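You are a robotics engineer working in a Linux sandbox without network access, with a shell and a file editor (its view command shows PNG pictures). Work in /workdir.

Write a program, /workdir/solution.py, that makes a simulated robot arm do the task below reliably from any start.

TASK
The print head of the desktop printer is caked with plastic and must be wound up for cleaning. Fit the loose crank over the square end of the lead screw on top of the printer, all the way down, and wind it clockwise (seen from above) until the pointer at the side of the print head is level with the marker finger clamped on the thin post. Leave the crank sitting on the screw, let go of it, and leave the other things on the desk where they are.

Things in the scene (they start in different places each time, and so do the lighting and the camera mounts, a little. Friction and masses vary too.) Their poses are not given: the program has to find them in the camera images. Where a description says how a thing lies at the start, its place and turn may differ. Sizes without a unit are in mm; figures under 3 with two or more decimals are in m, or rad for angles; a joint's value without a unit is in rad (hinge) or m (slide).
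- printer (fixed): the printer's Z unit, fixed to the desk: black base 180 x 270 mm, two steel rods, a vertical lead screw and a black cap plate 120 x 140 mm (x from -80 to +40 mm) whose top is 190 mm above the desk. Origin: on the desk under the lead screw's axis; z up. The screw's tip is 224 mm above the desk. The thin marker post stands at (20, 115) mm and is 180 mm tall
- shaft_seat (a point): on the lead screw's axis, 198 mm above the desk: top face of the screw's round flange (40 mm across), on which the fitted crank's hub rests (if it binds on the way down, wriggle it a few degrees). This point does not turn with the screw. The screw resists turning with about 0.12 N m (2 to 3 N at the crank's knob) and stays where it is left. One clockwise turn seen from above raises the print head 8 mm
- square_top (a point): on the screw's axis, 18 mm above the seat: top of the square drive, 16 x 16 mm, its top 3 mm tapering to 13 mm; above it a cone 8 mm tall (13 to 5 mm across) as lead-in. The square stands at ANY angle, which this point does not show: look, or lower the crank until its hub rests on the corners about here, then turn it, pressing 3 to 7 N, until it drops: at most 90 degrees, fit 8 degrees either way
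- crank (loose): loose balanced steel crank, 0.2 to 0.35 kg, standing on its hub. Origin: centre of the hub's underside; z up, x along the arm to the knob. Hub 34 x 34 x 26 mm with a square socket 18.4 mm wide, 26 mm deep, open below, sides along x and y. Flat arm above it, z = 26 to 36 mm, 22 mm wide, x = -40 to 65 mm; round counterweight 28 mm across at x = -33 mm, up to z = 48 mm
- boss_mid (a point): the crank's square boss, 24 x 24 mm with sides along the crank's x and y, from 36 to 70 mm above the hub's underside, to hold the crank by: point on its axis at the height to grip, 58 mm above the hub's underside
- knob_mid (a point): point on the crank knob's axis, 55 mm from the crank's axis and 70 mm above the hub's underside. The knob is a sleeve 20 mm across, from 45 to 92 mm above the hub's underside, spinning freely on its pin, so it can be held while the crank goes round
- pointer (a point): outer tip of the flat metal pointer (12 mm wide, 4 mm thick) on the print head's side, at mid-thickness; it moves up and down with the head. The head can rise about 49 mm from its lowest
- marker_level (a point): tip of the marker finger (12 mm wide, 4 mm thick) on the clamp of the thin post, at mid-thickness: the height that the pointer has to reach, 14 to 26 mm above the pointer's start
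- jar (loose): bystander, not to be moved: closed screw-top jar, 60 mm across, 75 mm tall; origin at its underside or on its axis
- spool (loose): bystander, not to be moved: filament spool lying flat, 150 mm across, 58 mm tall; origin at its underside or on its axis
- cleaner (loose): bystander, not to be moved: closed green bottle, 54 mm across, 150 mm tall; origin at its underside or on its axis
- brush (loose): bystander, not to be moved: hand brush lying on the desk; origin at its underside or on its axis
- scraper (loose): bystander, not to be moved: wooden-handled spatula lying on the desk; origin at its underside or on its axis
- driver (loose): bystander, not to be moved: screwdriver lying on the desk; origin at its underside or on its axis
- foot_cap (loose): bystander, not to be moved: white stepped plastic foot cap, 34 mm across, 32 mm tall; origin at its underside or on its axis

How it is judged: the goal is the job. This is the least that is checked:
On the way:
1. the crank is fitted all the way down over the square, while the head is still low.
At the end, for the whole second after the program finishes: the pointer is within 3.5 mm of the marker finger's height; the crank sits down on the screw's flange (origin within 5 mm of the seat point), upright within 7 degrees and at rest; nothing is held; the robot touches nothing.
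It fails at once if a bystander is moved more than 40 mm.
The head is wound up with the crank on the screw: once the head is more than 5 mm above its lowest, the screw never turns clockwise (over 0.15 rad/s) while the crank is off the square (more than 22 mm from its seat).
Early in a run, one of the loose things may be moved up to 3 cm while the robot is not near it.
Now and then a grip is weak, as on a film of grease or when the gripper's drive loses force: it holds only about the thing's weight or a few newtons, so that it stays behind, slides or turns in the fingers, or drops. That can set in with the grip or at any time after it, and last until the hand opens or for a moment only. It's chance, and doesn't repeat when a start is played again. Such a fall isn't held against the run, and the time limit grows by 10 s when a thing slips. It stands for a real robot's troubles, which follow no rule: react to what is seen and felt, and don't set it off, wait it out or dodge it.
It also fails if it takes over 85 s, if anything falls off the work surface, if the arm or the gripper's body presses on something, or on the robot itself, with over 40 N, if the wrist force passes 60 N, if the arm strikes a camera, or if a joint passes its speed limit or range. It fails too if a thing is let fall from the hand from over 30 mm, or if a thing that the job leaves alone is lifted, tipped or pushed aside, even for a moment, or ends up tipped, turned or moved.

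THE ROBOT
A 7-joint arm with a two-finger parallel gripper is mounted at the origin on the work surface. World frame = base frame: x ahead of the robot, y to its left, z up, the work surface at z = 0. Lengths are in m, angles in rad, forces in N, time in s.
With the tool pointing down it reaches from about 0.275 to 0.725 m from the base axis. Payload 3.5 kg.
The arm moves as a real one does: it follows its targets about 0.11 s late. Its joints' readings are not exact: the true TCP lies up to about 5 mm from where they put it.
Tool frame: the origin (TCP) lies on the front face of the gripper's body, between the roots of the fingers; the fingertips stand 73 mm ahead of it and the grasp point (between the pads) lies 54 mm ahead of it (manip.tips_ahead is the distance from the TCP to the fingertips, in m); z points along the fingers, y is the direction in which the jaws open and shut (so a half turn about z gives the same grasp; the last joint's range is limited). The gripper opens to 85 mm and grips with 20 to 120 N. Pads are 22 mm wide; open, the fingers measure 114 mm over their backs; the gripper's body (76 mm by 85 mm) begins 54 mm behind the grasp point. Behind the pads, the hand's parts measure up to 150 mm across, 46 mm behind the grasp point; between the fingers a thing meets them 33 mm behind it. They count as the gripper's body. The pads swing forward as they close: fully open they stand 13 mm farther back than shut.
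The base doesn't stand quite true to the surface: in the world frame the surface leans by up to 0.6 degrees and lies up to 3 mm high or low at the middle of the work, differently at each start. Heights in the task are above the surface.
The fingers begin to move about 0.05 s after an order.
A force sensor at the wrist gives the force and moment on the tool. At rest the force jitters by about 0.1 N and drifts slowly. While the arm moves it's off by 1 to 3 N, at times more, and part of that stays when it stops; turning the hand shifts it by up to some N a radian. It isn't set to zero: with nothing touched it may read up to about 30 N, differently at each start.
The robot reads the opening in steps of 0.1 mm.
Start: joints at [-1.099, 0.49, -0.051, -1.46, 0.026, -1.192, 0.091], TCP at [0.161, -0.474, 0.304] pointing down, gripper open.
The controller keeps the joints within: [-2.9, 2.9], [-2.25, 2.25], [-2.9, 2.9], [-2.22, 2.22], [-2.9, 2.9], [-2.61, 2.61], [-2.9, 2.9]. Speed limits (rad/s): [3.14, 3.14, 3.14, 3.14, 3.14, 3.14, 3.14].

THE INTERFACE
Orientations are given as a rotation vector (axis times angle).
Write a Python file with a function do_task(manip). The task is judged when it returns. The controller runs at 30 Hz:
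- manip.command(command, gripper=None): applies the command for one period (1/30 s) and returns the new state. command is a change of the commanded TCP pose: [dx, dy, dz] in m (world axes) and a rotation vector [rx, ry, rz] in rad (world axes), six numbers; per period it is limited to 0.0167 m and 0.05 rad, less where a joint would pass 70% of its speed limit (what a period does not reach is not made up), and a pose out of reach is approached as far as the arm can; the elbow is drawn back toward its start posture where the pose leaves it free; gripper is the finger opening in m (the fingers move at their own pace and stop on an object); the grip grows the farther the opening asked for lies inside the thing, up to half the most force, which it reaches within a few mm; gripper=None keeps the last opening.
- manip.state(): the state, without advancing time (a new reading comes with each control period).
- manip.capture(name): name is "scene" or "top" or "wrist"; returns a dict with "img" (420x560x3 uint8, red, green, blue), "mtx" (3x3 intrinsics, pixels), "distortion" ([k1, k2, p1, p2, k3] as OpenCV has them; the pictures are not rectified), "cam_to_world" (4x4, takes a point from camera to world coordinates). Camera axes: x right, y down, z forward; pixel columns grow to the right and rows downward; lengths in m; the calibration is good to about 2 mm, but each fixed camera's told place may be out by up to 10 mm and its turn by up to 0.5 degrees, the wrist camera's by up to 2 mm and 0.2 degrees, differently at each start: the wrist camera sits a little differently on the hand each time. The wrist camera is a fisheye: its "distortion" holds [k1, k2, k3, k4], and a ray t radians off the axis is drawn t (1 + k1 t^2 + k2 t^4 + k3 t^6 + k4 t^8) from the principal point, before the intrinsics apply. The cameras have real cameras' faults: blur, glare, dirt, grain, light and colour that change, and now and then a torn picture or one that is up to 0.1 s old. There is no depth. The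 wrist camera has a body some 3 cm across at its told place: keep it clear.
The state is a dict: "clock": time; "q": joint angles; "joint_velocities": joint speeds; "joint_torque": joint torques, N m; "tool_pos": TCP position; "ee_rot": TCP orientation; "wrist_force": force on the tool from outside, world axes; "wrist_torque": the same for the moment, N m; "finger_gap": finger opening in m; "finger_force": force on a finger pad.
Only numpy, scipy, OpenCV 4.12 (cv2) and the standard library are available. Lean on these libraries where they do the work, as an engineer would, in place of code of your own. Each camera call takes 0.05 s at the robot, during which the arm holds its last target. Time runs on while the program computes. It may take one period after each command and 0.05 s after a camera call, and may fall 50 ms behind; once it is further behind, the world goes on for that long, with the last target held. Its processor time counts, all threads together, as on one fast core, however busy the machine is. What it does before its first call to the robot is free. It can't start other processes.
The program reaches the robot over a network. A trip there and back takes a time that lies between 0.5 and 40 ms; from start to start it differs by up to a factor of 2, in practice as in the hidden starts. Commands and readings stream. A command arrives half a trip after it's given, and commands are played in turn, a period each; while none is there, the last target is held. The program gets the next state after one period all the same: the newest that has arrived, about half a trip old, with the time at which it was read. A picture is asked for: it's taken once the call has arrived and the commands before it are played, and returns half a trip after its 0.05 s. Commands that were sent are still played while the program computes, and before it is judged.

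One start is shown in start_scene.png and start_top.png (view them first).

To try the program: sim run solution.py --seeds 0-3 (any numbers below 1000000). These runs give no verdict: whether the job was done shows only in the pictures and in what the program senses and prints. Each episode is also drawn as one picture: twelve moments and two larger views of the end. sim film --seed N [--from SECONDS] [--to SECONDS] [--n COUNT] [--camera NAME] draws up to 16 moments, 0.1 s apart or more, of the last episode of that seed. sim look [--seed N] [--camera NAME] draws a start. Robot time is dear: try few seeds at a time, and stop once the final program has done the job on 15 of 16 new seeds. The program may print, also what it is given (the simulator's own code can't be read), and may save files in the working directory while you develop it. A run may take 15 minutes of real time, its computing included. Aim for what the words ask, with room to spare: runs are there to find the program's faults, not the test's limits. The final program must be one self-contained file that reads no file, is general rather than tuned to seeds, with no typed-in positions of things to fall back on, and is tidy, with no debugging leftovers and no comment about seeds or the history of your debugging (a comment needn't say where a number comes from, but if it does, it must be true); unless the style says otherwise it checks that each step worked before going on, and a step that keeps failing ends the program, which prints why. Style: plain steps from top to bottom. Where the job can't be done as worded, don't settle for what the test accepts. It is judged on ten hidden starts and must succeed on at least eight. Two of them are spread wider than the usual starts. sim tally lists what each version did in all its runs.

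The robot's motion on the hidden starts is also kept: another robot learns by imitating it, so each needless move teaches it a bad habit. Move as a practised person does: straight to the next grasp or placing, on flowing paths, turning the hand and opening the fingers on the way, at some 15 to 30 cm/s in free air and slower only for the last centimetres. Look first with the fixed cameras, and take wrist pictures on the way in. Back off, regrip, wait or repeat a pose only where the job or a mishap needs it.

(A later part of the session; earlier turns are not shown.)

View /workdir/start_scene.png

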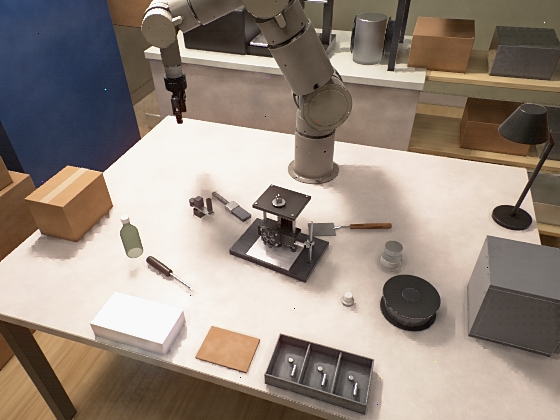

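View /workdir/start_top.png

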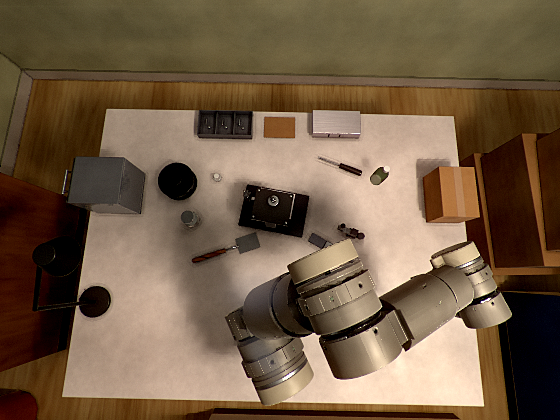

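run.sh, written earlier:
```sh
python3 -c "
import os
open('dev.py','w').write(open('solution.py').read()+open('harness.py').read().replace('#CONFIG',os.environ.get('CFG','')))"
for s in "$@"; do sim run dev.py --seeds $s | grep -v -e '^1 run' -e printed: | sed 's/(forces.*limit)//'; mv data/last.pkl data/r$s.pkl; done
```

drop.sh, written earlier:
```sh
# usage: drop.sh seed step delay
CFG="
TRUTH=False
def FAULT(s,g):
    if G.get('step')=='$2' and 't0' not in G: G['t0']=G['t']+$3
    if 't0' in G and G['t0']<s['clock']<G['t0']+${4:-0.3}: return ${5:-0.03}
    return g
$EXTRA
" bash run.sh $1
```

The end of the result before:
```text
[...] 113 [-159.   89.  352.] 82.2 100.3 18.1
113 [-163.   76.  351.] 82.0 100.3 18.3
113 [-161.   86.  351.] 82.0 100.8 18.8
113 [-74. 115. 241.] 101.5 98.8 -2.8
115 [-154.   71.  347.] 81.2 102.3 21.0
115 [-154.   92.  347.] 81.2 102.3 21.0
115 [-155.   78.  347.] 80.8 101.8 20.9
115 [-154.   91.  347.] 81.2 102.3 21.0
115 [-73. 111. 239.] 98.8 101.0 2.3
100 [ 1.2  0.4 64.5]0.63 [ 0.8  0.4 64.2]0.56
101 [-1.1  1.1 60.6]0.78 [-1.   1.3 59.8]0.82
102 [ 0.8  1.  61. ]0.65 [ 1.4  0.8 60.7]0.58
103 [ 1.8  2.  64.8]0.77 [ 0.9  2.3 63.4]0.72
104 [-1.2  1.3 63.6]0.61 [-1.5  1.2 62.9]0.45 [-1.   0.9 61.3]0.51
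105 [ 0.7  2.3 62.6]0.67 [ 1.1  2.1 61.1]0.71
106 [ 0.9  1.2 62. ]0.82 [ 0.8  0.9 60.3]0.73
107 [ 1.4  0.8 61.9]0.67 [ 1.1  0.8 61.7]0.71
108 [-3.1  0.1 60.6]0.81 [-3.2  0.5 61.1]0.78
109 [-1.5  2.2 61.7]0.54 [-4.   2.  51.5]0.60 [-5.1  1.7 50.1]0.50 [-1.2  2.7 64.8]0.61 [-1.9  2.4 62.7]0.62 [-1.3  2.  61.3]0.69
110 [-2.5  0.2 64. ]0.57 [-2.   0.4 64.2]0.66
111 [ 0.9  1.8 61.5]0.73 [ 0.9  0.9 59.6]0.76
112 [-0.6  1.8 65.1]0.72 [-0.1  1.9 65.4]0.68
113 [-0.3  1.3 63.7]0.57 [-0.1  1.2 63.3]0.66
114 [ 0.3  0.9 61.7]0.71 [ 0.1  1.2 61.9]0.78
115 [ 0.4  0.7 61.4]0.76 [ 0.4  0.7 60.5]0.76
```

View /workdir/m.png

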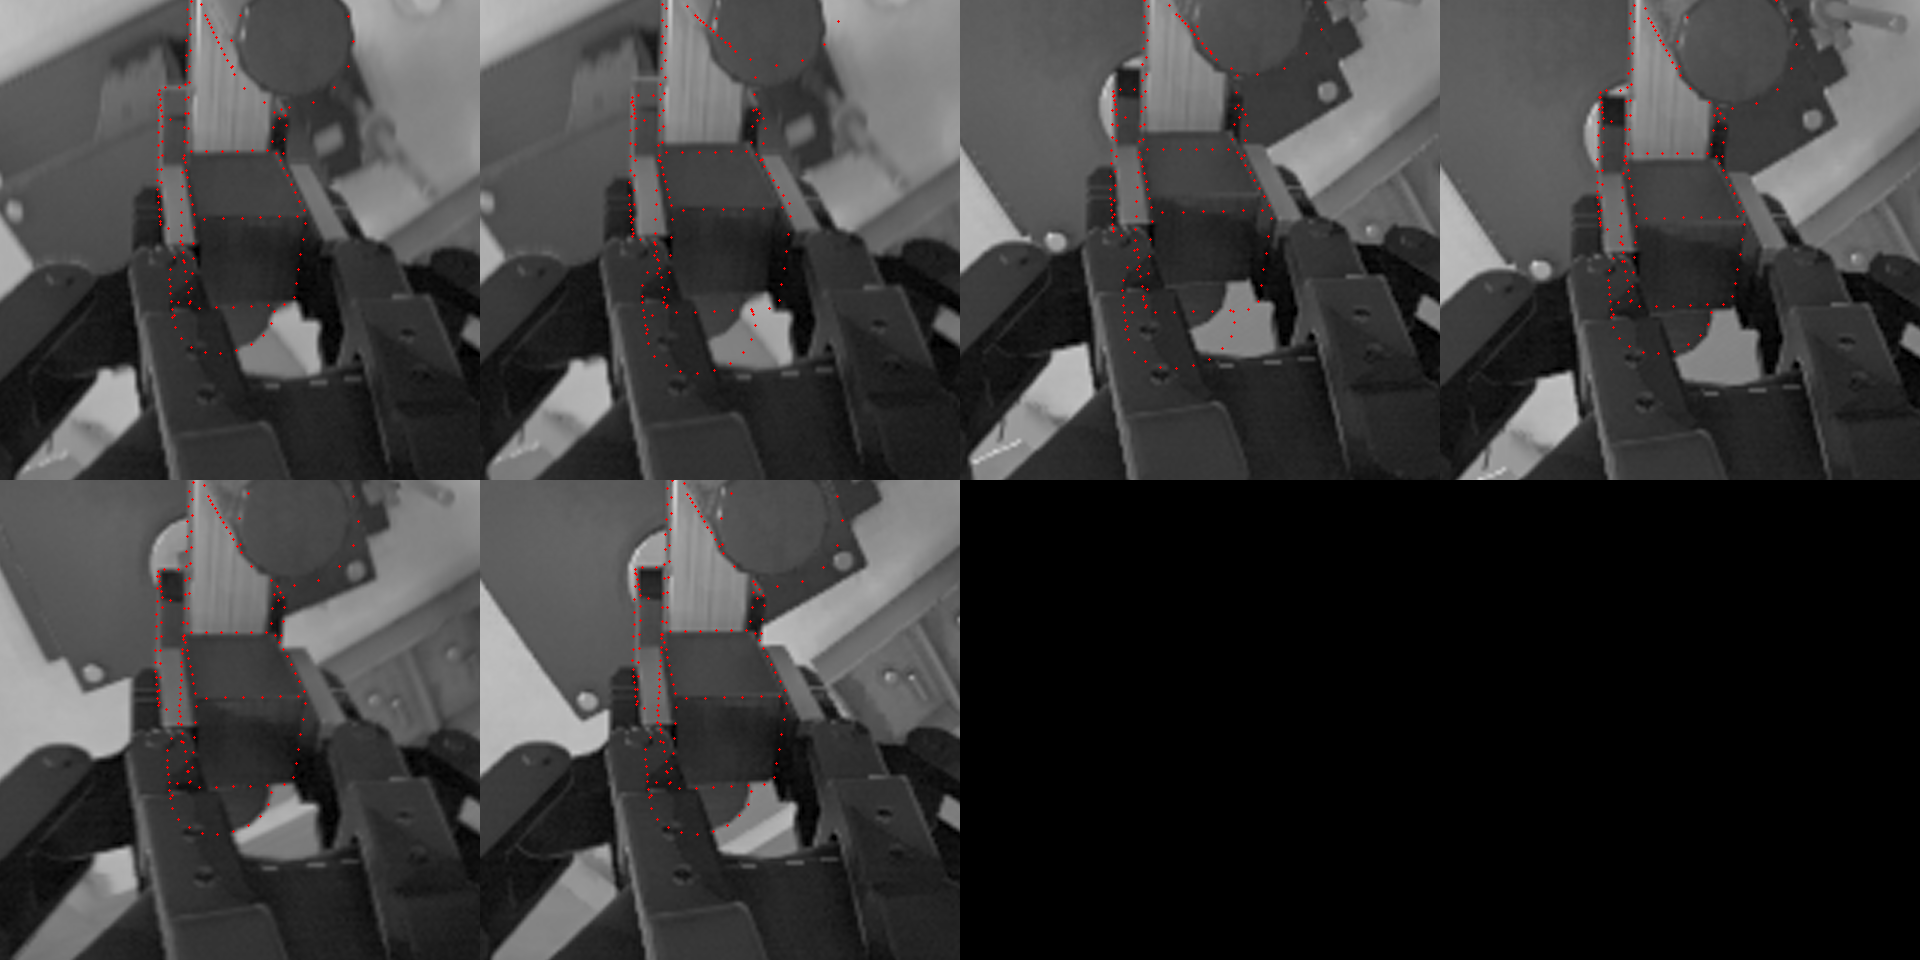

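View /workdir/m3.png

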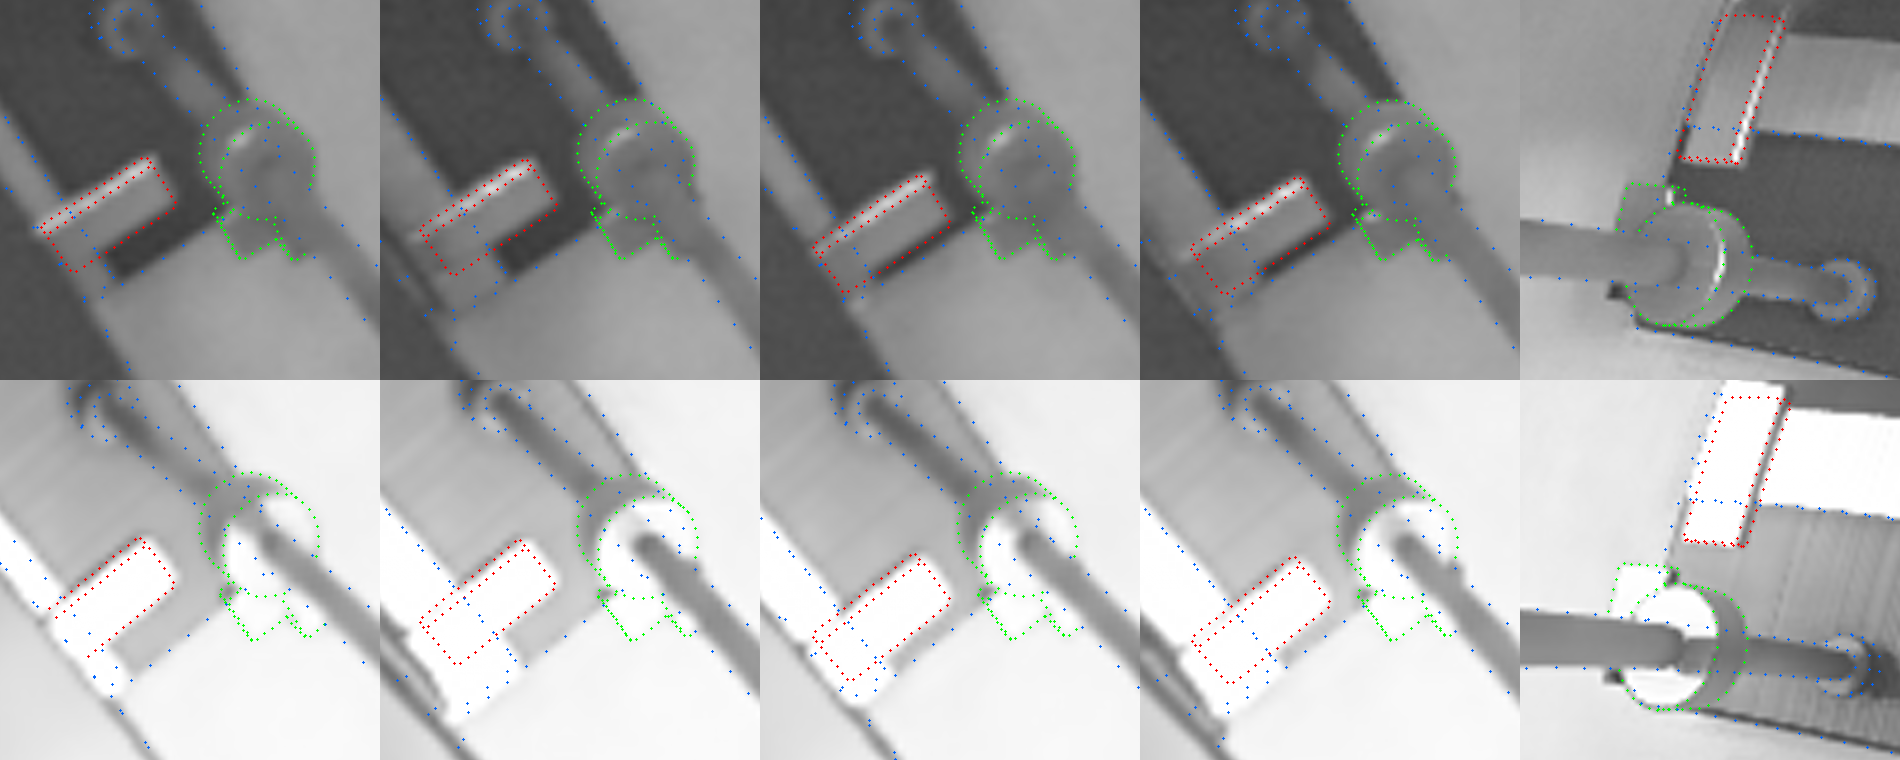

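```bash
cd /workdir && md5sum solution.py && cat solution.py | sed -n 1,420p
```

```bash
cd /workdir && cat solution.py | sed -n 420,900p; cat run.sh; cat drop.sh
```

```text
fb928bf4ffdae372a891996b4c5115d0  solution.py
"""Fit the crank on the printer's lead screw and wind the print head up to the marker.

Things are found by matching simple solid models to the pictures: first by their dark
outlines, then by their edges. The crank is put on by feel. The gap between pointer and
marker is measured with the wrist camera while the crank goes round.
"""
from collections import deque
from contextlib import suppress
from itertools import product

import cv2
import numpy as np
from scipy.ndimage import maximum_filter
from scipy.spatial.transform import Rotation

cv2.setNumThreads(1)
MM = 0.001
UP = np.array([0, 0, 1.0])


class Failure(Exception):
    """A step did not work."""


def pose(xyz=(0, 0, 0), yaw=0.0, rotvec=None):
    """4x4 transform from a position and either a yaw or a rotation vector."""
    T = np.eye(4)
    T[:3, :3] = cv2.Rodrigues(np.array((0, 0, yaw) if rotvec is None else rotvec, float))[0]
    T[:3, 3] = xyz
    return T


def apply(T, points):
    return np.asarray(points) @ T[:3, :3].T + T[:3, 3]


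def yaw_of(T):
    return np.arctan2(T[1, 0], T[0, 0])


def wrap(angle):
    return (angle + np.pi) % (2 * np.pi) - np.pi


def azimuth(point):
    return np.arctan2(point[1], point[0])


def limit(vector, length):
    return vector * min(1, length / (np.linalg.norm(vector) + 1e-12))


def nudged(T, change):
    """T shifted and turned about its own origin, along the world axes."""
    return pose(T[:3, 3] + change[:3], rotvec=change[3:]) @ pose(-T[:3, 3]) @ T


def difference(A, B):
    """The shift and the turn that take B to A."""
    return np.r_[A[:3, 3] - B[:3, 3], Rotation.from_matrix(A[:3, :3] @ B[:3, :3].T).as_rotvec()]


# ---------------------------------------------------------------- shapes (given in mm)

DARK, EITHER, BRIGHT = -1, 0, 1  # how a part looks against what lies behind it


class Prism:
    """Upright convex prism over a counter-clockwise outline."""

    def __init__(self, outline, z0, z1, tone):
        n = len(outline)
        self.tone = tone
        self.low = np.c_[outline, np.full(n, z0)] * MM
        self.high = np.c_[outline, np.full(n, z1)] * MM
        self.corners = np.r_[self.low, self.high]
        sides = np.cross(np.roll(self.low, -1, 0) - self.low, (0, 0, 1))
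        self.normals = np.r_[sides / np.linalg.norm(sides, axis=1)[:, None], [(0, 0, 1), (0, 0, -1)]]
        self.offsets = (self.corners @ self.normals.T).max(0)

    def edges(self):
        """Each edge as: its two ends, the two faces that meet in it, whether it is a sharp one."""
        n = len(self.low)
        for i in range(n):
            yield self.high[i - 1], self.high[i], (i - 1) % n, n, True
            yield self.low[i - 1], self.low[i], (i - 1) % n, n + 1, True
            yield self.low[i], self.high[i], (i - 1) % n, i, n == 4


def box(x0, x1, y0, y1, z0, z1, tone=DARK):
    return Prism([(x0, y0), (x1, y0), (x1, y1), (x0, y1)], z0, z1, tone)


def cylinder(x, y, radius, z0, z1, tone=DARK):
    n = int(np.clip(radius + 5, 8, 24))
    a = np.arange(n) * 2 * np.pi / n
    radius /= np.sqrt(np.sinc(2 / n))  # the polygon gets the circle's area
    return Prism(np.c_[x + radius * np.cos(a), y + radius * np.sin(a)], z0, z1, tone)


class Model:
    """Prisms with points sampled along their edges; `blockers` only hide things."""

    def __init__(self, parts, spacing, blockers=()):
        self.parts = parts
        solids = [*parts, *blockers]
        self.normals = np.vstack([s.normals for s in solids])
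        self.offsets = np.hstack([s.offsets for s in solids])
        self.first_face = np.cumsum([0] + [len(s.offsets) for s in solids[:-1]])
        rows = []
        for part, first in zip(parts, self.first_face):
            for a, b, f, g, sharp in part.edges():
                length = np.linalg.norm(b - a)
                n = max(1, round(length / (spacing * MM)))
                rows += [[*(a + (b - a) * (k + 0.5) / n), *(b - a) / length, first + f, first + g, sharp, part.tone]
                         for k in range(n)]
        rows = np.array(rows)
        self.points, self.tangents, self.faces = rows[:, :3], rows[:, 3:6], rows[:, 6:8].astype(int)
        self.sharp, self.tones = rows[:, 8] > 0, rows[:, 9]

    def hides(self, eye, points):
        """Which of the points have a solid between them and the eye."""
        height = points @ self.normals.T - self.offsets + 1e-5
        rate = (eye - points) @ self.normals.T
        t = -height / np.where(rate == 0, 1e-12, rate)
        enter = np.maximum.reduceat(np.where(rate < 0, t, 0), self.first_face, axis=1)
        leave = np.minimum.reduceat(np.where(rate < 0, 1, t), self.first_face, axis=1)
        return (np.maximum(enter, 0) < leave).any(1)

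    def edges_from(self, eye):
        """Edge points seen from the eye, their outward directions and the tone to expect inside."""
        facing = (self.normals @ eye > self.offsets)[self.faces]
        outline = facing[:, 0] != facing[:, 1]
        keep = np.flatnonzero(outline | (facing.all(1) & self.sharp))
        keep = keep[~self.hides(eye, self.points[keep])]
        out = np.cross(self.tangents[keep], eye - self.points[keep])
        out *= np.sign((out * self.normals[self.faces[keep]].sum(1)).sum(1) + 1e-12)[:, None]
        out /= np.linalg.norm(out, axis=1)[:, None]
        return self.points[keep], self.tangents[keep], out, np.where(outline, self.tones, EITHER)[keep]


BASE = box(-90, 90, -135, 135, 0, 19)
CAP = box(-80, 40, -70, 70, 180, 190)
BED = box(-25, 85, -75, 75, 19, 22, BRIGHT)
POST = cylinder(20, 115, 4, 26, 180, EITHER)
POST_FOOT = cylinder(20, 115, 8, 19, 26, BRIGHT)
FLANGE = cylinder(0, 0, 20, 190, 198, BRIGHT)
BOLTS = [cylinder(x, y, 3.6, 190, 192.5, BRIGHT) for x in (30, -70) for y in (60, -60)]
TOWER = box(-75, 40, -60, 60, 22, 180)  # roughly what stands between base and cap
PRINTER = Model([BASE, CAP, BED, POST, POST_FOOT, FLANGE, *BOLTS], 7, [TOWER])
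BARE_FLANGE = Model([cylinder(0, 0, 20, 197.9, 198, BRIGHT)], 5)
PRINTER_BULK = Model([BASE, CAP, TOWER], 50)
CRANK = Model([box(-17, 17, -17, 17, 0, 26), box(-40, 65, -11, 11, 26, 36, EITHER),
               box(-12, 12, -12, 12, 36, 70), cylinder(-33, 0, 14, 26, 48),
               cylinder(55, 0, 10, 45, 92)], 4)
# These two slide up and down; their origins are at the mid-thickness of pointer and marker finger.
POINTER = Model([box(14, 26, 68, 95.6, -2, 2, BRIGHT)], 2)
MARKER = Model([box(26, 38, 101, 115, -2, 2, EITHER), box(26, 44, 111, 119, -4, 4, EITHER),
                cylinder(20, 115, 11, -5.3, 5.3, BRIGHT)], 2, [cylinder(20, 115, 4, -60, 80)])

CAP_TOP, SEAT, CORNERS, TIP = 0.19, 0.198, 0.215, 0.224  # heights on the printer
BOSS_GRIP, KNOB_GRIP, KNOB_RADIUS = 0.058, 0.076, 0.055
BOSS_WIDTH, KNOB_WIDTH = 0.024, 0.020
RISE_PER_RAD = 0.008 / (2 * np.pi)
STANDING = np.eye(4)
# Fallen over, the crank rests on the hub's edge and the knob's end.
LYING = [pose((0, side * 0.04, 0.0196), rotvec=(side * np.radians(96), 0, 0)) for side in (1, -1)]


# ---------------------------------------------------------------- pictures

class View:
    """One picture with its calibration."""

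    def __init__(self, shot, blockers=()):
        self.K, self.D, self.T = shot["mtx"], shot["distortion"], shot["cam_to_world"]
        self.lens = cv2.fisheye if len(self.D) == 4 else cv2
        self.gray = cv2.cvtColor(shot["img"], cv2.COLOR_RGB2GRAY).astype(np.float32)
        self.blockers = list(blockers)  # (model, pose) of things in the line of sight

    @property
    def eye(self):
        return self.T[:3, 3]

    def project(self, points):
        local = (np.reshape(points, (-1, 3)) - self.eye) @ self.T[:3, :3]
        local[:, 2] = np.maximum(local[:, 2], 1e-3)
        return self.lens.projectPoints(local[None], np.zeros(3), np.zeros(3), self.K, self.D)[0].reshape(-1, 2)

    def sees(self, points):
        uv = self.project(points)
        seen = ((uv > 6) & (uv < np.array(self.gray.shape[::-1]) - 7)).all(1)
        for model, T in self.blockers:
            inverse = np.linalg.inv(T)
            seen &= ~model.hides(apply(inverse, self.eye), apply(inverse, points))
        return seen

    def on_plane(self, corner, cell, size, frame=np.eye(4)):
        """The picture resampled on a level grid of `frame`: columns along x, rows along y."""
        T = np.linalg.inv(self.T) @ frame
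        H = np.c_[T[:3, :2] * cell, apply(T, corner)]
        mx, my = self.lens.initUndistortRectifyMap(self.K, self.D, np.linalg.inv(H), np.eye(3), size, cv2.CV_32FC1)
        return cv2.remap(self.gray, mx, my, cv2.INTER_LINEAR, borderMode=cv2.BORDER_REPLICATE)


def cast(eye, points, z):
    """Where points appear, seen from the eye, on the level plane at height z."""
    return eye[:2] + (points[:, :2] - eye[:2]) * ((eye[2] - z) / (eye[2] - points[:, 2:]))


def fill_hull(canvas, xy, value):
    cv2.fillConvexPoly(canvas, cv2.convexHull(np.int32(np.round(xy * 16))), value, cv2.LINE_8, 4)


def darkness(patch, cells):
    """How much darker than the surrounding desk each cell is, for things under `cells` across."""
    desk = cv2.morphologyEx(cv2.blur(patch, (3, 3)), cv2.MORPH_CLOSE, np.ones((cells | 1, cells | 1), np.uint8))
    return np.clip((0.85 - patch / (desk + 1)) / 0.45, 0, 1)


def outline_scores(view, model, rest, centre, cells, cell, yaws):
    """Score[yaw, row, column] for a dark model, resting as given, up to `cells` cells from the centre."""
    parts = [(apply(rest, part.corners), 1.0 if part.tone == DARK else 0.7) for part in model.parts]
    corners = np.vstack([points for points, _ in parts])
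    z = centre[2] + corners[:, 2].mean()
    radius = np.linalg.norm(corners[:, :2], axis=1).max()
    slant = np.linalg.norm(centre[:2] - view.eye[:2]) / (view.eye[2] - z)
    half = int((1.25 * radius + 0.6 * slant * np.ptp(corners[:, 2])) / cell) + 5
    size = 2 * (half + cells) + 1
    dark = darkness(view.on_plane(np.r_[centre[:2] - (half + cells) * cell, z], cell, (size, size)),
                    int(2 * radius / cell))
    scores = []
    for yaw in yaws:
        T, shape = pose(centre, yaw), np.zeros((2 * half + 1, 2 * half + 1), np.float32)
        for points, weight in parts:
            fill_hull(shape, (cast(view.eye, apply(T, points), z) - centre[:2]) / cell + half, weight)
        rim = cv2.dilate(np.float32(shape > 0), np.ones((7, 7), np.uint8)) - (shape > 0)
        scores.append(cv2.matchTemplate(dark, shape / shape.sum() - rim / rim.sum(), cv2.TM_CCORR))
    return np.array(scores)


def match_outline(views, model, centre, span, cell, yaws, slack=1, rest=STANDING):
    """Best pose within `span` of the centre, and its score; the views may disagree by `slack` cells."""
    cells = round(span / cell)
    total = 0
    for view in views:
        scores = outline_scores(view, model, rest, centre, cells, cell, yaws)
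        total = total + (0.2 * scores + 0.8 * maximum_filter(scores, (1, slack, slack))) / len(views)
    k, row, column = np.unravel_index(total.argmax(), total.shape)
    return pose(centre + np.array([column - cells, row - cells, 0]) * cell, yaws[k]) @ rest, total.max()


def edge_profiles(view, model, T, reach, contrary=0.35):
    """For the model's visible edge points: the edge strength at offsets across the edge, in pixels.
    An edge with light and dark the wrong way round counts by the factor `contrary`."""
    points, tangents, out, tones = model.edges_from(apply(np.linalg.inv(T), view.eye))
    seen = view.sees(apply(T, points))
    if seen.sum() < 4:
        raise Failure("the thing looked for is out of sight")
    points, tangents, out, tones = points[seen], tangents[seen], out[seen], tones[seen]
    uv, along, aside = view.project(apply(T, [points, points + MM * tangents, points + MM * out])).reshape(3, -1, 2)
    normals = (along - uv)[:, ::-1] * (1, -1)
    normals *= (np.sign((normals * (aside - uv)).sum(1)) / np.linalg.norm(normals, axis=1))[:, None]
    offsets = np.arange(-reach - 0.75, reach + 0.8, 0.25)
    gray = 0
    for side in (-1, 0, 1):
        at = np.float32((uv + side * normals[:, ::-1] * (1, -1))[:, None] + offsets[:, None] * normals[:, None])
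        gray = gray + cv2.remap(view.gray, at[..., 0], at[..., 1], cv2.INTER_CUBIC) / 3
    step = (gray[:, :-6] - gray[:, 6:]) / (gray.mean() + 10)
    strength = np.where(tones[:, None] * step < 0, contrary, 1) * np.abs(step)
    return points, uv, normals, offsets[3:-3], strength


def best_shift(slopes, offsets, strength):
    """The level shift that puts the most edge strength under the model's edges."""
    steps = np.linspace(-1, 1, 13) * offsets[-1] / np.linalg.norm(slopes, axis=1).mean()
    shifts = np.stack(np.meshgrid(steps, steps), -1).reshape(-1, 2)
    columns = np.round((shifts @ slopes.T - offsets[0]) / (offsets[1] - offsets[0])).astype(int)
    padded = np.pad(np.sqrt(strength), ((0, 0), (1, 1)))
    return shifts[padded[np.arange(len(slopes)), np.clip(columns + 1, 0, len(offsets) + 1)].sum(1).argmax()]


def fit_edges(view, model, T, play, reaches):
    """Pull the model's edges onto the picture's. `play` is the expected error of T along and about
    the world axes; `reaches` are the search distances in pixels. Gives the pose and the share of edges found."""
    play, moved = np.array(play, float), np.zeros(6)
    for reach in reaches:
        points, uv, normals, offsets, strength = edge_profiles(view, model, T, reach)
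        world = apply(T, points)
        shifts = (view.project(world + 1e-4 * np.eye(3)[:, None]).reshape(3, -1, 2) - uv) / 1e-4
        slope = (shifts * normals).sum(2).T
        J = np.c_[slope, np.cross(world - T[:3, 3], slope)] * play
        peaks = np.where(strength >= maximum_filter(strength, (1, 5)), np.sqrt(strength), 0)
        peaks[:, [0, -1]] = 0
        x = np.zeros(6)
        if reach == reaches[0]:
            x[:2] = best_shift(J[:, :2], offsets, strength)
        for spread in np.geomspace(max(reach / 2, 1.5), max(0.6, reach / 4), 5):
            weights = peaks / (1 + ((offsets - (J @ x)[:, None]) / spread) ** 2) ** 2
            w, target = weights.max(1) ** 2 / spread ** 2, offsets[weights.argmax(1)]
            x = np.linalg.solve(J.T @ (J * w[:, None]) + np.eye(6), J.T @ (w * target) - moved)
        moved += x
        T = nudged(T, x * play)
    near = np.abs(offsets - (J @ x)[:, None]) < 0.8
    return T, np.mean((peaks * near).max(1) ** 2 > 0.07)


def best_of(view, model, poses):
    """The pose at which the picture shows the model's edges most strongly."""
    return max(poses, key=lambda T: np.sqrt(edge_profiles(view, model, T, 1)[4].max(1)).mean())


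# ---------------------------------------------------------------- finding things

AREA_CORNER, AREA_CELL, AREA_SIZE = np.array([0.1, -0.7]), 0.005, (160, 280)
ALL_ROUND = np.radians(np.arange(0, 360, 10))
ON_DESK = (0.01, 0.01, 0.004, 0.005, 0.005, 0.1)  # play of a thing that stands on the desk


def dark_spots(views, z, inner, outer, count, avoid=()):
    """Places within reach, at height z, where the views show a dark thing about `inner` across."""
    heat = 0
    for view in views:
        dark = darkness(view.on_plane(np.r_[AREA_CORNER, z], AREA_CELL, AREA_SIZE), int(2 * outer / AREA_CELL))
        middle, around = (cv2.blur(dark, (int(size / AREA_CELL) | 1,) * 2) for size in (inner, outer))
        heat = heat + middle - around
    xy = AREA_CORNER + AREA_CELL * np.indices(AREA_SIZE).T
    distance = np.linalg.norm(xy, axis=2)
    heat[(distance < 0.25) | (distance > 0.78)] = -9
    for view in views:
        if view.blockers:  # the wrist camera tells only what is near it and not behind the hand
            coarse = xy[2::4, 2::4]
            seen = view.sees(np.c_[coarse.reshape(-1, 2), np.full(coarse.size // 2, z)]).reshape(coarse.shape[:2])
            heat[cv2.resize(cv2.erode(np.uint8(seen), None), AREA_SIZE) == 0] = -9
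            heat[np.linalg.norm(xy - view.eye[:2], axis=2) > 0.28] = -9
    for outline in avoid:
        fill_hull(heat, (outline[:, :2] - AREA_CORNER) / AREA_CELL, -9)
    spots = []
    for _ in range(count):
        column, row = cv2.minMaxLoc(heat)[3]
        spots.append(np.r_[xy[row, column], 0])
        cv2.circle(heat, (column, row), int(1.1 * inner / AREA_CELL), -9, -1)
    return spots


def find_printer(views):
    """The printer in the fixed cameras, whose told places are shifted to agree on it."""
    matches = [match_outline(views, PRINTER_BULK, spot, 0.09, 0.009, ALL_ROUND, slack=3)
               for spot in dark_spots(views, 0.03, 0.23, 0.42, 2)]
    rough = max(matches, key=lambda match: match[1])[0]
    yaws = yaw_of(rough) + np.radians([-8, -4, 0, 4, 8])
    fits = [fit_edges(view, PRINTER, match_outline([view], PRINTER_BULK, rough[:3, 3], 0.036, 0.004, yaws)[0],
                      ON_DESK, (3, 2)) for view in views]
    best, share = max(fits, key=lambda fit: fit[1])
    if share < 0.6:
        raise Failure("the printer is not found")
    place = np.mean([T[:3, 3] for T, _ in fits], 0)
    for view, (T, _) in zip(views, fits):
        view.T = pose(place - T[:3, 3]) @ view.T
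    return pose(place * (1, 1, 0), yaw_of(best))


def match_crank(views, rest, place, span, yaws):
    """The crank's outline, matched first widely and then finely."""
    slack = 2 * len(views) - 1
    T, _ = match_outline(views, CRANK, place * (1, 1, 0), span, 0.003, yaws, slack, rest)
    foot = T @ np.linalg.inv(rest)
    yaws = yaw_of(foot) + np.radians(np.arange(-10, 11, 5))
    return match_outline(views, CRANK, foot[:3, 3], 0.01, 0.0025, yaws, slack, rest)


def find_crank(views, printer, rests):
    """The crank, resting in one of the given ways anywhere on the desk."""
    play = (0.006, 0.006, 0.002, 0.002, 0.002, 0.15)
    best, crank = 0, None
    for spot, rest in product(dark_spots(views, 0.035, 0.045, 0.11, 6, [apply(printer, BASE.low)]), rests):
        T, score = match_crank(views, rest, spot, 0.039, ALL_ROUND[::2])
        if min(view.sees(apply(T, CRANK.points)).mean() for view in views) < 0.7:
            continue
        fits = [fit_edges(view, CRANK, T, play, (3, 1.5)) for view in views]
        score = score / 2 + np.mean([share for _, share in fits])
        if score > best:
            best, crank = score, max(fits, key=lambda fit: fit[1])[0]
    if best < (0.8 if len(views) > 1 else 0.66):
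        raise Failure("the crank is not found")
    return crank


def rest_of(crank):
    """The way of resting that is closest to this pose."""
    return max((STANDING, *LYING), key=lambda rest: rest[2, :3] @ crank[2, :3])


def sight_crank(view, crank, span, turn, least=0.35):
    """The crank on the desk in a wrist picture, within `span` and `turn` degrees of where it is expected.
    At `least` this share of its edges must show."""
    rest = rest_of(crank)
    foot = crank @ np.linalg.inv(rest)
    T, score = match_crank([view], rest, foot[:3, 3], span, yaw_of(foot) + np.radians(np.arange(-turn, turn + 1, 10)))
    play = ON_DESK if rest is STANDING else (0.01, 0.01, 0.004, 0.05, 0.05, 0.1)
    T, share = max((fit_edges(view, CRANK, start, play, (4, 2)) for start in (T, crank)), key=lambda fit: fit[1])
    if score / 2 + share < 0.6 or share < least:
        raise Failure("the wrist camera does not see the crank where expected")
    return T


def sight_printer(view, printer, span):
    """The printer in a wrist picture, within `span` of where it is expected."""
    play = (0.01, 0.01, 0.005, 0.01, 0.01, 0.02)
    starts = [printer, match_outline([view], PRINTER_BULK, printer[:3, 3], span, 0.003, [yaw_of(printer)])[0]]
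    T, share = max((fit_edges(view, PRINTER, T, play, (6, 3, 2)) for T in starts), key=lambda fit: fit[1])
    if share < 0.42:
        raise Failure("the wrist camera does not see the printer where expected")
    return T


def sight_held_crank(view, hand, held):
    """The crank's pose in the hand; if it is not where expected, it may have slid or turned."""
    play = (0.003, 0.003, 0.004, 0.03, 0.03, 0.02)
    fits = [fit_edges(view, CRANK, hand @ held, play, (4, 2))]
```

```text
    fits = [fit_edges(view, CRANK, hand @ held, play, (4, 2))]
    if fits[0][1] < 0.55:
        slips = product(np.arange(-0.012, 0.013, 0.004), np.arange(-0.012, 0.03, 0.005), (-0.12, 0, 0.12))
        T = best_of(view, CRANK, [hand @ pose((x, 0, z), rotvec=(0, turn, 0)) @ held for x, z, turn in slips])
        fits.append(fit_edges(view, CRANK, T, play, (4, 2)))
    T, _ = max([(hand @ held, 0.4), *fits], key=lambda fit: fit[1])
    view.blockers.append((CRANK, T))
    return np.linalg.inv(hand) @ T


def sight_crank_on_printer(view, crank):
    """The crank, standing on top of the printer within 2 cm of where it is expected."""
    shifts = product(np.arange(-0.021, 0.022, 0.0035), repeat=2)
    T = best_of(view, CRANK, [pose((x, y, 0)) @ crank for x, y in shifts])
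    T, share = fit_edges(view, CRANK, T, (0.003, 0.003, 0.003, 0.03, 0.03, 0.1), (5, 3, 2))
    if share < 0.4:
        raise Failure("the crank is not seen on top of the printer")
    return T


def sight_crank_on_screw(view, printer, yaws):
    """The crank on the screw, seated or on the square's corners, at about one of the yaws."""
    seen = sight_printer(view, printer, 0.015)
    T = best_of(view, CRANK, [pose(apply(seen, z * UP), yaw) for z in (SEAT, CORNERS) for yaw in yaws])
    T, share = fit_edges(view, CRANK, T, (0.002, 0.002, 0.005, 0.03, 0.03, 0.1), (4, 2))
    bare = fit_edges(view, BARE_FLANGE, seen, np.full(6, 0.0005), (1.5,))[1] > 0.75
    if share < 0.3 or bare:
        raise Failure("the crank is not seen on the screw")
    return printer @ np.linalg.inv(seen) @ T


def is_seated(crank, printer):
    x, y, z = apply(np.linalg.inv(printer), crank[:3, 3])
    return np.hypot(x, y) < 0.008 and abs(z - SEAT) < 0.008


class Gauge:
    """Pools what the wrist pictures tell of the marker's height and of the pointer's before winding."""

    HEIGHTS = np.arange(0.06, 0.125, 0.00025)

    def __init__(self):
        self.scores, self.pictures = 0, 0

    def add(self, view, printer, rise):
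        seen = sight_printer(view, printer, 0.02)
        view.blockers.append((Model([CAP], 1000), seen))
        _, marker = self.evidence(view, MARKER, seen, self.HEIGHTS)
        _, pointer = self.evidence(view, POINTER, seen, self.HEIGHTS + rise)
        points, strict = self.evidence(view, POINTER, seen, self.HEIGHTS + rise, contrary=0)
        far_edge = strict[points[:, 0] > POINTER.points[:, 0].max() - 1e-4]
        self.scores = self.scores + np.array([marker.mean(0), pointer.mean(0), far_edge.sum(0)])
        self.pictures += 1

    @staticmethod
    def evidence(view, model, printer, heights, **how):
        """The model's edge points, and the edge strength at each with the model at each of the heights."""
        T = printer @ pose(heights.mean() * UP)
        points, uv, normals, offsets, strength = edge_profiles(view, model, T, 16, **how)
        lifts = (heights - heights.mean())[:, None, None] * UP
        across = ((view.project(apply(T, points + lifts)).reshape(len(heights), -1, 2) - uv) * normals).sum(2)
        return points, np.array([np.interp(at, offsets, np.sqrt(row)) for at, row in zip(across.T, strength)])

    def gap(self):
        """How far the pointer had to rise; the middle of the stated range until a picture tells."""
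        if not self.pictures:
            return 0.020
        marker, pointer, far_edge = self.scores
        gaps = self.HEIGHTS - self.HEIGHTS[:, None]
        scores = np.where((gaps > 0.009) & (gaps < 0.029), marker + pointer[:, None], 0)
        start, level = self.HEIGHTS[list(np.unravel_index(scores.argmax(), scores.shape))]
        # Glints on the pointer's near edge shift its outline, so its far edge has the last word.
        close = (self.HEIGHTS > start - 0.0035) & (self.HEIGHTS < start + 0.002)
        return level - self.HEIGHTS[close][far_edge[close].argmax()]


# ---------------------------------------------------------------- the arm

DT, LAG = 1 / 30, 0.115
GRASP_AHEAD = 0.054
SHOULDER, WRIST_BEHIND, STRETCH = 0.345 * UP, 0.342, 0.735  # the wrist lies behind the grasp point
SPEED, ACCELERATION, LEVER = 0.28, 0.8, 0.2  # a turn of 1 rad counts as a move of LEVER
BUMP = 22  # newtons


def hand_pose(point, yaw, tilt=0.0):
    """Pose of the grasp point with the fingers down, the hand leaning toward its camera by `tilt`.
    Where that is out of reach the hand also leans toward the base."""
    turn = Rotation.from_euler("ZYX", [yaw, tilt, np.pi])
    wrist = point - turn.apply(WRIST_BEHIND * UP) - SHOULDER
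    lean = max(0, np.linalg.norm(wrist) - STRETCH) / (0.9 * WRIST_BEHIND)
    turn = Rotation.from_rotvec(lean * np.cross(point, UP) / np.linalg.norm(point[:2])) * turn
    return pose(point, rotvec=turn.as_rotvec())


def hand_shape(gap):
    """The gripper, about its grasp point, as far as it hides things from the wrist camera."""
    g = gap / 2 / MM
    fingers = [box(-w, w, *sorted((side * g, side * y)), z0, z1) for side in (1, -1)
               for w, y, z0, z1 in ((13, g + 18, -50, 21), (22, 40 + 0.8 * g, -70, -18))]
    return Model([box(-42, 42, -45, 45, -200, -52), box(-18, 18, -45, 45, -60, -36), *fingers], 1000)


class Arm:
    """Steers the grasp point by x, y, z, yaw and tilt."""

    def __init__(self, manip):
        self.manip = manip
        shot = manip.capture("wrist")
        self.state = manip.state()
        self.sent = self.hand
        self.mount = np.linalg.inv(self.hand) @ shot["cam_to_world"]
        self.target = np.r_[self.hand[:3, 3], yaw_of(self.hand), 0]
        self.velocity = np.zeros(5)
        self.history = deque(maxlen=10)
        self.opening = self.gap
        self.loads = deque([np.r_[self.state["wrist_force"], self.state["wrist_torque"]]], maxlen=5)
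        self.tare()

    @property
    def hand(self):
        return pose(self.state["tool_pos"], rotvec=self.state["ee_rot"]) @ pose(GRASP_AHEAD * UP)

    @property
    def gap(self):
        return self.state["finger_gap"]

    @property
    def load(self):
        """Force and moment on the tool, counted from the last tare."""
        return np.mean(list(self.loads)[-2:], 0) - self.bias

    @property
    def force(self):
        return self.load[:3]

    def tare(self):
        self.bias = np.mean(self.loads, 0)

    def step(self, velocity):
        """Advance the target for one period."""
        self.velocity = np.array(velocity, float)
        self.target = self.target + self.velocity * DT
        goal, tcp = hand_pose(self.target[:3], *self.target[3:]), pose(-GRASP_AHEAD * UP)
        shift = limit((goal @ tcp)[:3, 3] - (self.sent @ tcp)[:3, 3], 0.0165)
        turn = limit(Rotation.from_matrix(goal[:3, :3] @ self.sent[:3, :3].T).as_rotvec(), 0.0495)
        self.state = self.manip.command(np.r_[shift, turn], self.opening)
        self.sent = nudged(self.sent @ tcp, np.r_[shift, turn]) @ np.linalg.inv(tcp)
        self.history.append([self.state["clock"], self.sent])
        self.loads.append(np.r_[self.state["wrist_force"], self.state["wrist_torque"]])

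    def make_up(self):
        """In free air, feed back what the arm has lost of its commands."""
        times = np.array([t for t, _ in self.history])
        k = np.abs(times - self.state["clock"] + LAG).argmin()
        scale = np.repeat([1, LEVER], 3)
        error = difference(self.hand, self.history[k][1]) * scale
        doubt = 0.5 * np.linalg.norm(difference(self.sent, self.history[0][1]) * scale)
        correction = 0.12 * (error - limit(error, doubt)) / scale
        for entry in self.history:
            entry[1] = nudged(entry[1], correction)
        self.sent = self.history[-1][1]

    def move(self, point, yaw=None, tilt=None, speed=SPEED, near=0.0005, ease=SPEED, holding=None):
        """Head for a pose; returns `near` it, still moving at up to `ease`, so that the next move blends in."""
        def size(change):
            return max(np.linalg.norm(change[:3]), LEVER * np.linalg.norm(change[3:]), 1e-9)

        goal = np.r_[point, self.target[3] if yaw is None else yaw, self.target[4] if tilt is None else tilt]
        allowed = max(BUMP, np.linalg.norm(self.force) + 10)
        while (distance := size(goal - self.target)) > near:
            braking = 1.4 * ACCELERATION * distance
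            pace = min(speed, np.sqrt(min(braking, ease ** 2 + braking * (1 - near / distance))), 12 * distance)
            change = (goal - self.target) * pace / distance - self.velocity
            self.step(self.velocity + change * min(1, ACCELERATION * DT / size(change)))
            self.make_up()
            if np.linalg.norm(self.force) > allowed:
                self.back_off()
                raise Failure("the hand ran into something")
            if holding:
                self.check_hold(holding)

    def back_off(self):
        """Retrace the last quarter of a second."""
        velocity = -self.velocity
        for _ in range(8):
            self.step(velocity)
        self.wait(0.1)

    def rise_to(self, z, **how):
        self.move([*self.target[:2], max(z, self.target[2])], **how)

    def wait(self, seconds):
        for _ in range(round(seconds / DT)):
            self.step(np.zeros(5))

    def grip(self, width):
        """Close on something of this width."""
        self.opening = width - 0.014
        for _ in range(30):
            self.wait(DT)
            if self.state["finger_force"] > 40 or self.gap < width - 0.008:
                break
        self.wait(0.1)
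        if abs(self.gap - width) > 0.004:
            raise Failure(f"the fingers closed to {self.gap / MM:.0f} mm, not {width / MM:.0f} mm")

    def holds(self, width):
        return self.gap > width - 0.006 and self.opening < width

    def check_hold(self, width):
        if not self.holds(width):
            raise Failure("the crank slipped out of the fingers")

    def release(self, opening):
        self.opening = opening
        for _ in range(30):
            self.wait(DT)
            if self.gap > opening - 0.01:
                return
        raise Failure("the fingers do not open")

    def look(self):
        """A wrist picture, and the hand's pose that goes with it."""
        shot = self.manip.capture("wrist")
        hand = shot["cam_to_world"] @ np.linalg.inv(self.mount)
        return View(shot, [(hand_shape(self.gap), hand)]), hand

    def sight(self, find):
        """Run find(view, hand) on a wrist picture; if that fails, on new ones taken standing still."""
        for _ in range(2):
            try:
                return find(*self.look())
            except Failure as why:
                print(f"{why}; looking again")
                self.wait(0.25)
        return find(*self.look())


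# ---------------------------------------------------------------- the steps of the job

TRIES = 6
CLEAR = 0.31  # height of the grasp point at which hand and crank pass over everything
LOOK_SPEED = 0.12
SENSOR_TO_HUB = 0.25  # lever of a sideways force on the hub about the force sensor
WIND_TILT, WIND_RATE, LOOK_RATE = 0.5, 2.8, 1.3  # rad, rad/s, rad/s


def survey(manip, rests):
    """Find the printer and, if it shows, the crank with the fixed cameras."""
    printer = None
    for _ in range(3):
        views = [View(manip.capture(name)) for name in ("top", "scene")]
        try:
            printer = find_printer(views)
            return printer, find_crank(views, printer, rests)
        except Failure as why:
            print(f"{why} by the fixed cameras")
    if printer is None:
        raise Failure("there is no printer to be seen")
    return printer, None


def winding_yaw(printer):
    """A yaw that puts the camera behind the marker post and leans the hand toward the base."""
    side = azimuth(printer[:3, 3])
    return side + np.clip(wrap(yaw_of(printer) + 2.4 - side), 2.05, 2.7)


def in_line(heading, prefer, place):
    """The yaw along or against `heading` that is nearest `prefer` and within the last joint's range."""
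    yaw = prefer + wrap(2 * (heading - prefer)) / 2
    turn = yaw - azimuth(place)
    return yaw - np.pi * np.sign(turn) * (abs(turn) > 2.75)


def go_above(arm, printer, place, yaw):
    """Bring the upright hand above a place on the desk, over the printer if that is in the way."""
    way = np.linspace(arm.target[:2], place[:2], 21)
    if np.linalg.norm(way[-1] - way[0]) > 0.08 and np.linalg.norm(way - printer[:2, 3], axis=1).min() < 0.22:
        middle = way[10] * max(1, 0.38 / np.linalg.norm(way[10]))
        arm.move([*middle, 0.29], (arm.target[3] + yaw) / 2, 0, near=0.15)
        arm.move([*place[:2], 0.27], yaw, 0, near=0.09)
    arm.move([*place[:2], 0.19], yaw, 0, near=0.04, ease=LOOK_SPEED)


def grip_boss(arm, crank):
    """Come down on the boss of the standing crank and grip it. Gives the crank's pose in the hand."""
    arm.move(apply(crank, BOSS_GRIP * UP), in_line(yaw_of(crank), arm.target[3], crank[:3, 3]), speed=0.15)
    arm.grip(BOSS_WIDTH)
    held = np.linalg.inv(arm.hand) @ crank
    return pose([held[0, 3], 0, held[2, 3]], rotvec=(np.pi, 0, 0)) @ pose(yaw=np.pi * (held[0, 0] < 0))


def pick_from_desk(arm, printer, crank):
    """Go to the standing crank, sighting it twice on the way in, and grip it."""
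    arm.opening = 0.056
    place = crank[:3, 3]
    go_above(arm, printer, place, in_line(yaw_of(crank), azimuth(place) + 1.0, place))
    crank = arm.sight(lambda view, _: sight_crank(view, crank, 0.065, 40))
    arm.move([*crank[:2, 3], 0.122], in_line(yaw_of(crank), arm.target[3], place), near=0.002)
    return grip_boss(arm, arm.sight(lambda view, _: sight_crank(view, crank, 0.025, 0, least=0.5)))


def pick_from_printer(arm, crank):
    """Grip the crank where it stands on the cap plate or on the square's corners."""
    arm.opening = 0.056
    place = crank[:3, 3]
    arm.move(place + 0.13 * UP, in_line(yaw_of(crank), azimuth(place) + 1.2, place), 0)
    arm.wait(0.1)
    crank = arm.sight(lambda view, _: sight_crank_on_printer(view, crank))
    arm.move([*crank[:2, 3], arm.target[2] - 0.01], near=0.002)
    return grip_boss(arm, crank)


def stand_up(arm, printer, crank):
    """Take the fallen crank by its boss, swing the hand level and stand the crank on the cap plate."""
    def boss(height):
        return np.r_[apply(crank, 0.063 * UP)[:2], crank[2, 3] - LYING[0][2, 3] + height]

    def along_boss(prefer):
        return in_line(azimuth(crank[:3, 2]), prefer, crank[:3, 3])

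    arm.opening = 0.038
    side = azimuth(crank[:3, 3])
    camera_away = side + wrap(azimuth(crank[:3, 3] - printer[:3, 3]) - side)
    go_above(arm, printer, boss(0), along_boss(camera_away))
    crank = arm.sight(lambda view, _: sight_crank(view, crank, 0.04, 20))
    arm.move(boss(0.09), along_boss(arm.target[3]))
    crank = arm.sight(lambda view, _: sight_crank(view, crank, 0.02, 0, least=0.5))
    arm.move(boss(0.05), along_boss(arm.target[3]), speed=0.15, near=0.003)
    arm.move(boss(0.026), speed=0.06)
    arm.grip(BOSS_WIDTH)
    held = np.linalg.inv(arm.hand) @ crank

    # The wrist goes to the printer's right, away from the post and a little toward the base.
    spot = apply(printer, (-0.05, -0.028, CAP_TOP))
    tilt = -np.pi / 2 * np.sign(held[0, 2])
    yaw = min(yaw_of(printer) - 2.0, azimuth(spot) - 1.85) + np.pi * (tilt < 0)
    over = spot - hand_pose(spot, yaw, tilt)[:3, :3] @ held[:3, 3]
    arm.rise_to(CLEAR, near=0.05, holding=BOSS_WIDTH)
    arm.move([*over[:2], CLEAR + 0.01], yaw, tilt, near=0.01, holding=BOSS_WIDTH)
    arm.move(over + 0.012 * UP, speed=0.1, holding=BOSS_WIDTH)
    arm.wait(0.2)
    arm.tare()
    while arm.force[2] < 4 and arm.target[2] > over[2] - 0.012:
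        arm.step([0, 0, -0.012, 0, 0])
    crank = arm.hand @ held
    arm.release(0.04)
    arm.rise_to(CLEAR + 0.015, speed=0.15, near=0.005)
    return pose([*crank[:2, 3], spot[2]], yaw_of(crank))


def carry_to_screw(arm, printer, held):
    """Bring the hub just above the screw's tip. Gives the printer's pose and the crank's in the hand."""
    yaw = min(winding_yaw(printer) + 0.2, azimuth(printer[:3, 3]) + 2.6)

    def hub_to(z, **how):
        slant = np.arcsin(held[0, 2])
        tilt = -slant if abs(slant) > 0.05 else 0
        hub = apply(printer, z * UP)
        turned = hand_pose(hub + BOSS_GRIP * UP, yaw, tilt)[:3, :3]
        arm.move(hub - turned @ held[:3, 3], yaw, tilt, holding=BOSS_WIDTH, **how)

    def both(view, hand):
        seen = sight_held_crank(view, hand, held)
        return sight_printer(view, printer, 0.045), seen

    climb = max(CLEAR - arm.target[2], 0)
    arm.rise_to(CLEAR, near=max(climb - 0.06, 0.01), holding=BOSS_WIDTH)
    if climb > 0.1:
        arm.rise_to(CLEAR, yaw=(3 * arm.target[3] + yaw) / 4, near=0.07, holding=BOSS_WIDTH)
    hub_to(TIP + 0.024, near=min(0.08, climb / 2 + 0.002), ease=LOOK_SPEED)
    printer, held = arm.sight(both)
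    hub_to(TIP + 0.014)
    arm.wait(0.1)
    printer, held = arm.sight(both)
    arm.tare()
    hub_to(TIP + 0.006, speed=0.05, near=0.002)
    return printer, held


def work_onto_square(arm, printer, held):
    """Lower the crank by feel, giving way sideways and turning it while it rests on the corners."""
    start_yaw, direction = arm.target[3], -1
    pressed, touched, highest_rest = 0, False, None
    for tick in range(round(14 / DT)):
        hub = apply(arm.hand, held[:3, 3])
        height = apply(np.linalg.inv(printer), hub)[2] - SEAT
        turned = start_yaw - arm.target[3]
        push = arm.force[2]
        on_square, on_corners = height < 0.011, 0.011 <= height < 0.022
        pressed = pressed + 1 if push > (7.5 if on_square else 3.5) else 0
        if pressed > 3 and height < 0.005:
            return arm.hand @ held
        if pressed > 45 and height > 0.022:
            raise Failure("the hub rests on the screw's tip")

        # The hub sinks down the taper as the fit comes near: turn more slowly then and press more.
        press, turn = (11 if on_square else 5), 0
        if on_corners and (pressed > 1 or highest_rest is not None):
            highest_rest = max(height, highest_rest or 0)
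            nearness = np.interp(highest_rest - height, (0.001, 0.0024), (0, 1))
            press += 3 * nearness
            turn = direction * (0.8 - 0.55 * nearness) * np.clip(push / 3, 0.4, 1)
        elif on_square and pressed > 3:
            turn = 0.6 * np.cos(2 * np.pi * tick * DT / 0.6)  # it binds: wriggle
        if turned > 1.5:
            direction = 1  # the screw is being dragged along: the fit lies the other way
        if turned < -0.2 or height < -0.01:
            break

        # The moment tells a sideways force on the hub more cleanly than the force reading does.
        sideways = np.array([-arm.load[4], arm.load[3]]) / SENSOR_TO_HUB
        sideways -= limit(sideways, 0.5 + 0.5 * abs(turned))
        touched |= sideways.any() or height < 0.02
        aside = 0.0013 * sideways if touched else 3 * (apply(printer, TIP * UP) - hub)[:2]
        fastest = MM * np.interp(height / MM, (2, 6, 13, 16, 20, 26), (7, 18, 18, 11, 11, 30))  # slow near contacts
        sink = 0.0008 * (press - push) + fastest * np.clip(1 - push / (press - 1.5), 0, 1)
        arm.step([*limit(aside, 0.012), -min(sink, fastest), turn, 0])
        arm.check_hold(BOSS_WIDTH)
    raise Failure("the crank does not go down over the square")


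def let_go_and_look(arm, printer, yaws):
    """Open, lift the fingers clear of the knob and see how the crank sits on the screw."""
    arm.release(0.042)
    arm.rise_to(printer[2, 3] + SEAT + 0.13, near=0.008)
    return arm.sight(lambda view, _: sight_crank_on_screw(view, printer, yaws))


def find_lost_crank(arm, printer):
    """Look for the crank from where the hand is, then from either side of the printer."""
    arm.release(0.042)
    beside = np.linalg.norm(arm.target[:2] - printer[:2, 3]) < 0.2
    arm.rise_to(CLEAR + 0.03 if beside or arm.target[2] > 0.19 else 0.2, near=0.004)
    for swing in (0, -0.8, 0.8):
        if swing:
            side = azimuth(printer[:3, 3]) + swing
            arm.rise_to(CLEAR + 0.03, near=0.03)
            arm.move([0.42 * np.cos(side), 0.42 * np.sin(side), CLEAR + 0.03], side, 0)
        arm.wait(0.3)
        view = arm.look()[0]
        with suppress(Failure):
            if beside and not swing:
                printer = sight_printer(view, printer, 0.045)
                return printer, sight_crank_on_screw(view, printer, np.radians(np.arange(0, 360, 6)))
        with suppress(Failure):
            return printer, find_crank([view], printer, [STANDING, *LYING])
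        if swing and (crank := survey(arm.manip, [STANDING, *LYING])[1]) is not None:
            return printer, crank
    raise Failure("the crank is nowhere to be seen")


def fit_crank(arm, printer, crank):
    """Put the crank all the way down on the screw. Gives the printer's pose and the crank's."""
    held = None
    for _ in range(TRIES):
        try:
            if held is None or not arm.holds(BOSS_WIDTH):
                held = None
                if crank is None:
                    printer, crank = find_lost_crank(arm, printer)
                if is_seated(crank, printer):
                    return printer, crank
                if rest_of(crank) is not STANDING:
                    crank = stand_up(arm, printer, crank)
                held = pick_from_printer(arm, crank) if crank[2, 3] > 0.1 else pick_from_desk(arm, printer, crank)
            printer, held = carry_to_screw(arm, printer, held)
            felt = work_onto_square(arm, printer, held)
            crank = let_go_and_look(arm, printer, yaw_of(felt) + np.radians(np.arange(-20, 21, 5)))
            if is_seated(crank, printer):
                return printer, crank
            print("the crank is not down on the flange")
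        except Failure as why:
            if held is None and abs(arm.gap - BOSS_WIDTH) < 0.004:
                raise  # the crank is in the hand but not upright: opening would let it fall
            print(why)
            crank = None
    raise Failure("fitting the crank keeps failing")

python3 -c "
import os
open('dev.py','w').write(open('solution.py').read()+open('harness.py').read().replace('#CONFIG',os.environ.get('CFG','')))"
for s in "$@"; do sim run dev.py --seeds $s | grep -v -e '^1 run' -e printed: | sed 's/(forces.*limit)//'; mv data/last.pkl data/r$s.pkl; done
# usage: drop.sh seed step delay
CFG="
TRUTH=False
def FAULT(s,g):
    if g is not None and g>.03: return g
    if G.get('step')=='$2' and 't0' not in G: G['t0']=G['t']+$3
    if 't0' in G and G['t0']<s['clock']<G['t0']+${4:-0.3}: return ${5:-0.03}
    return g
$EXTRA
" bash run.sh $1
```

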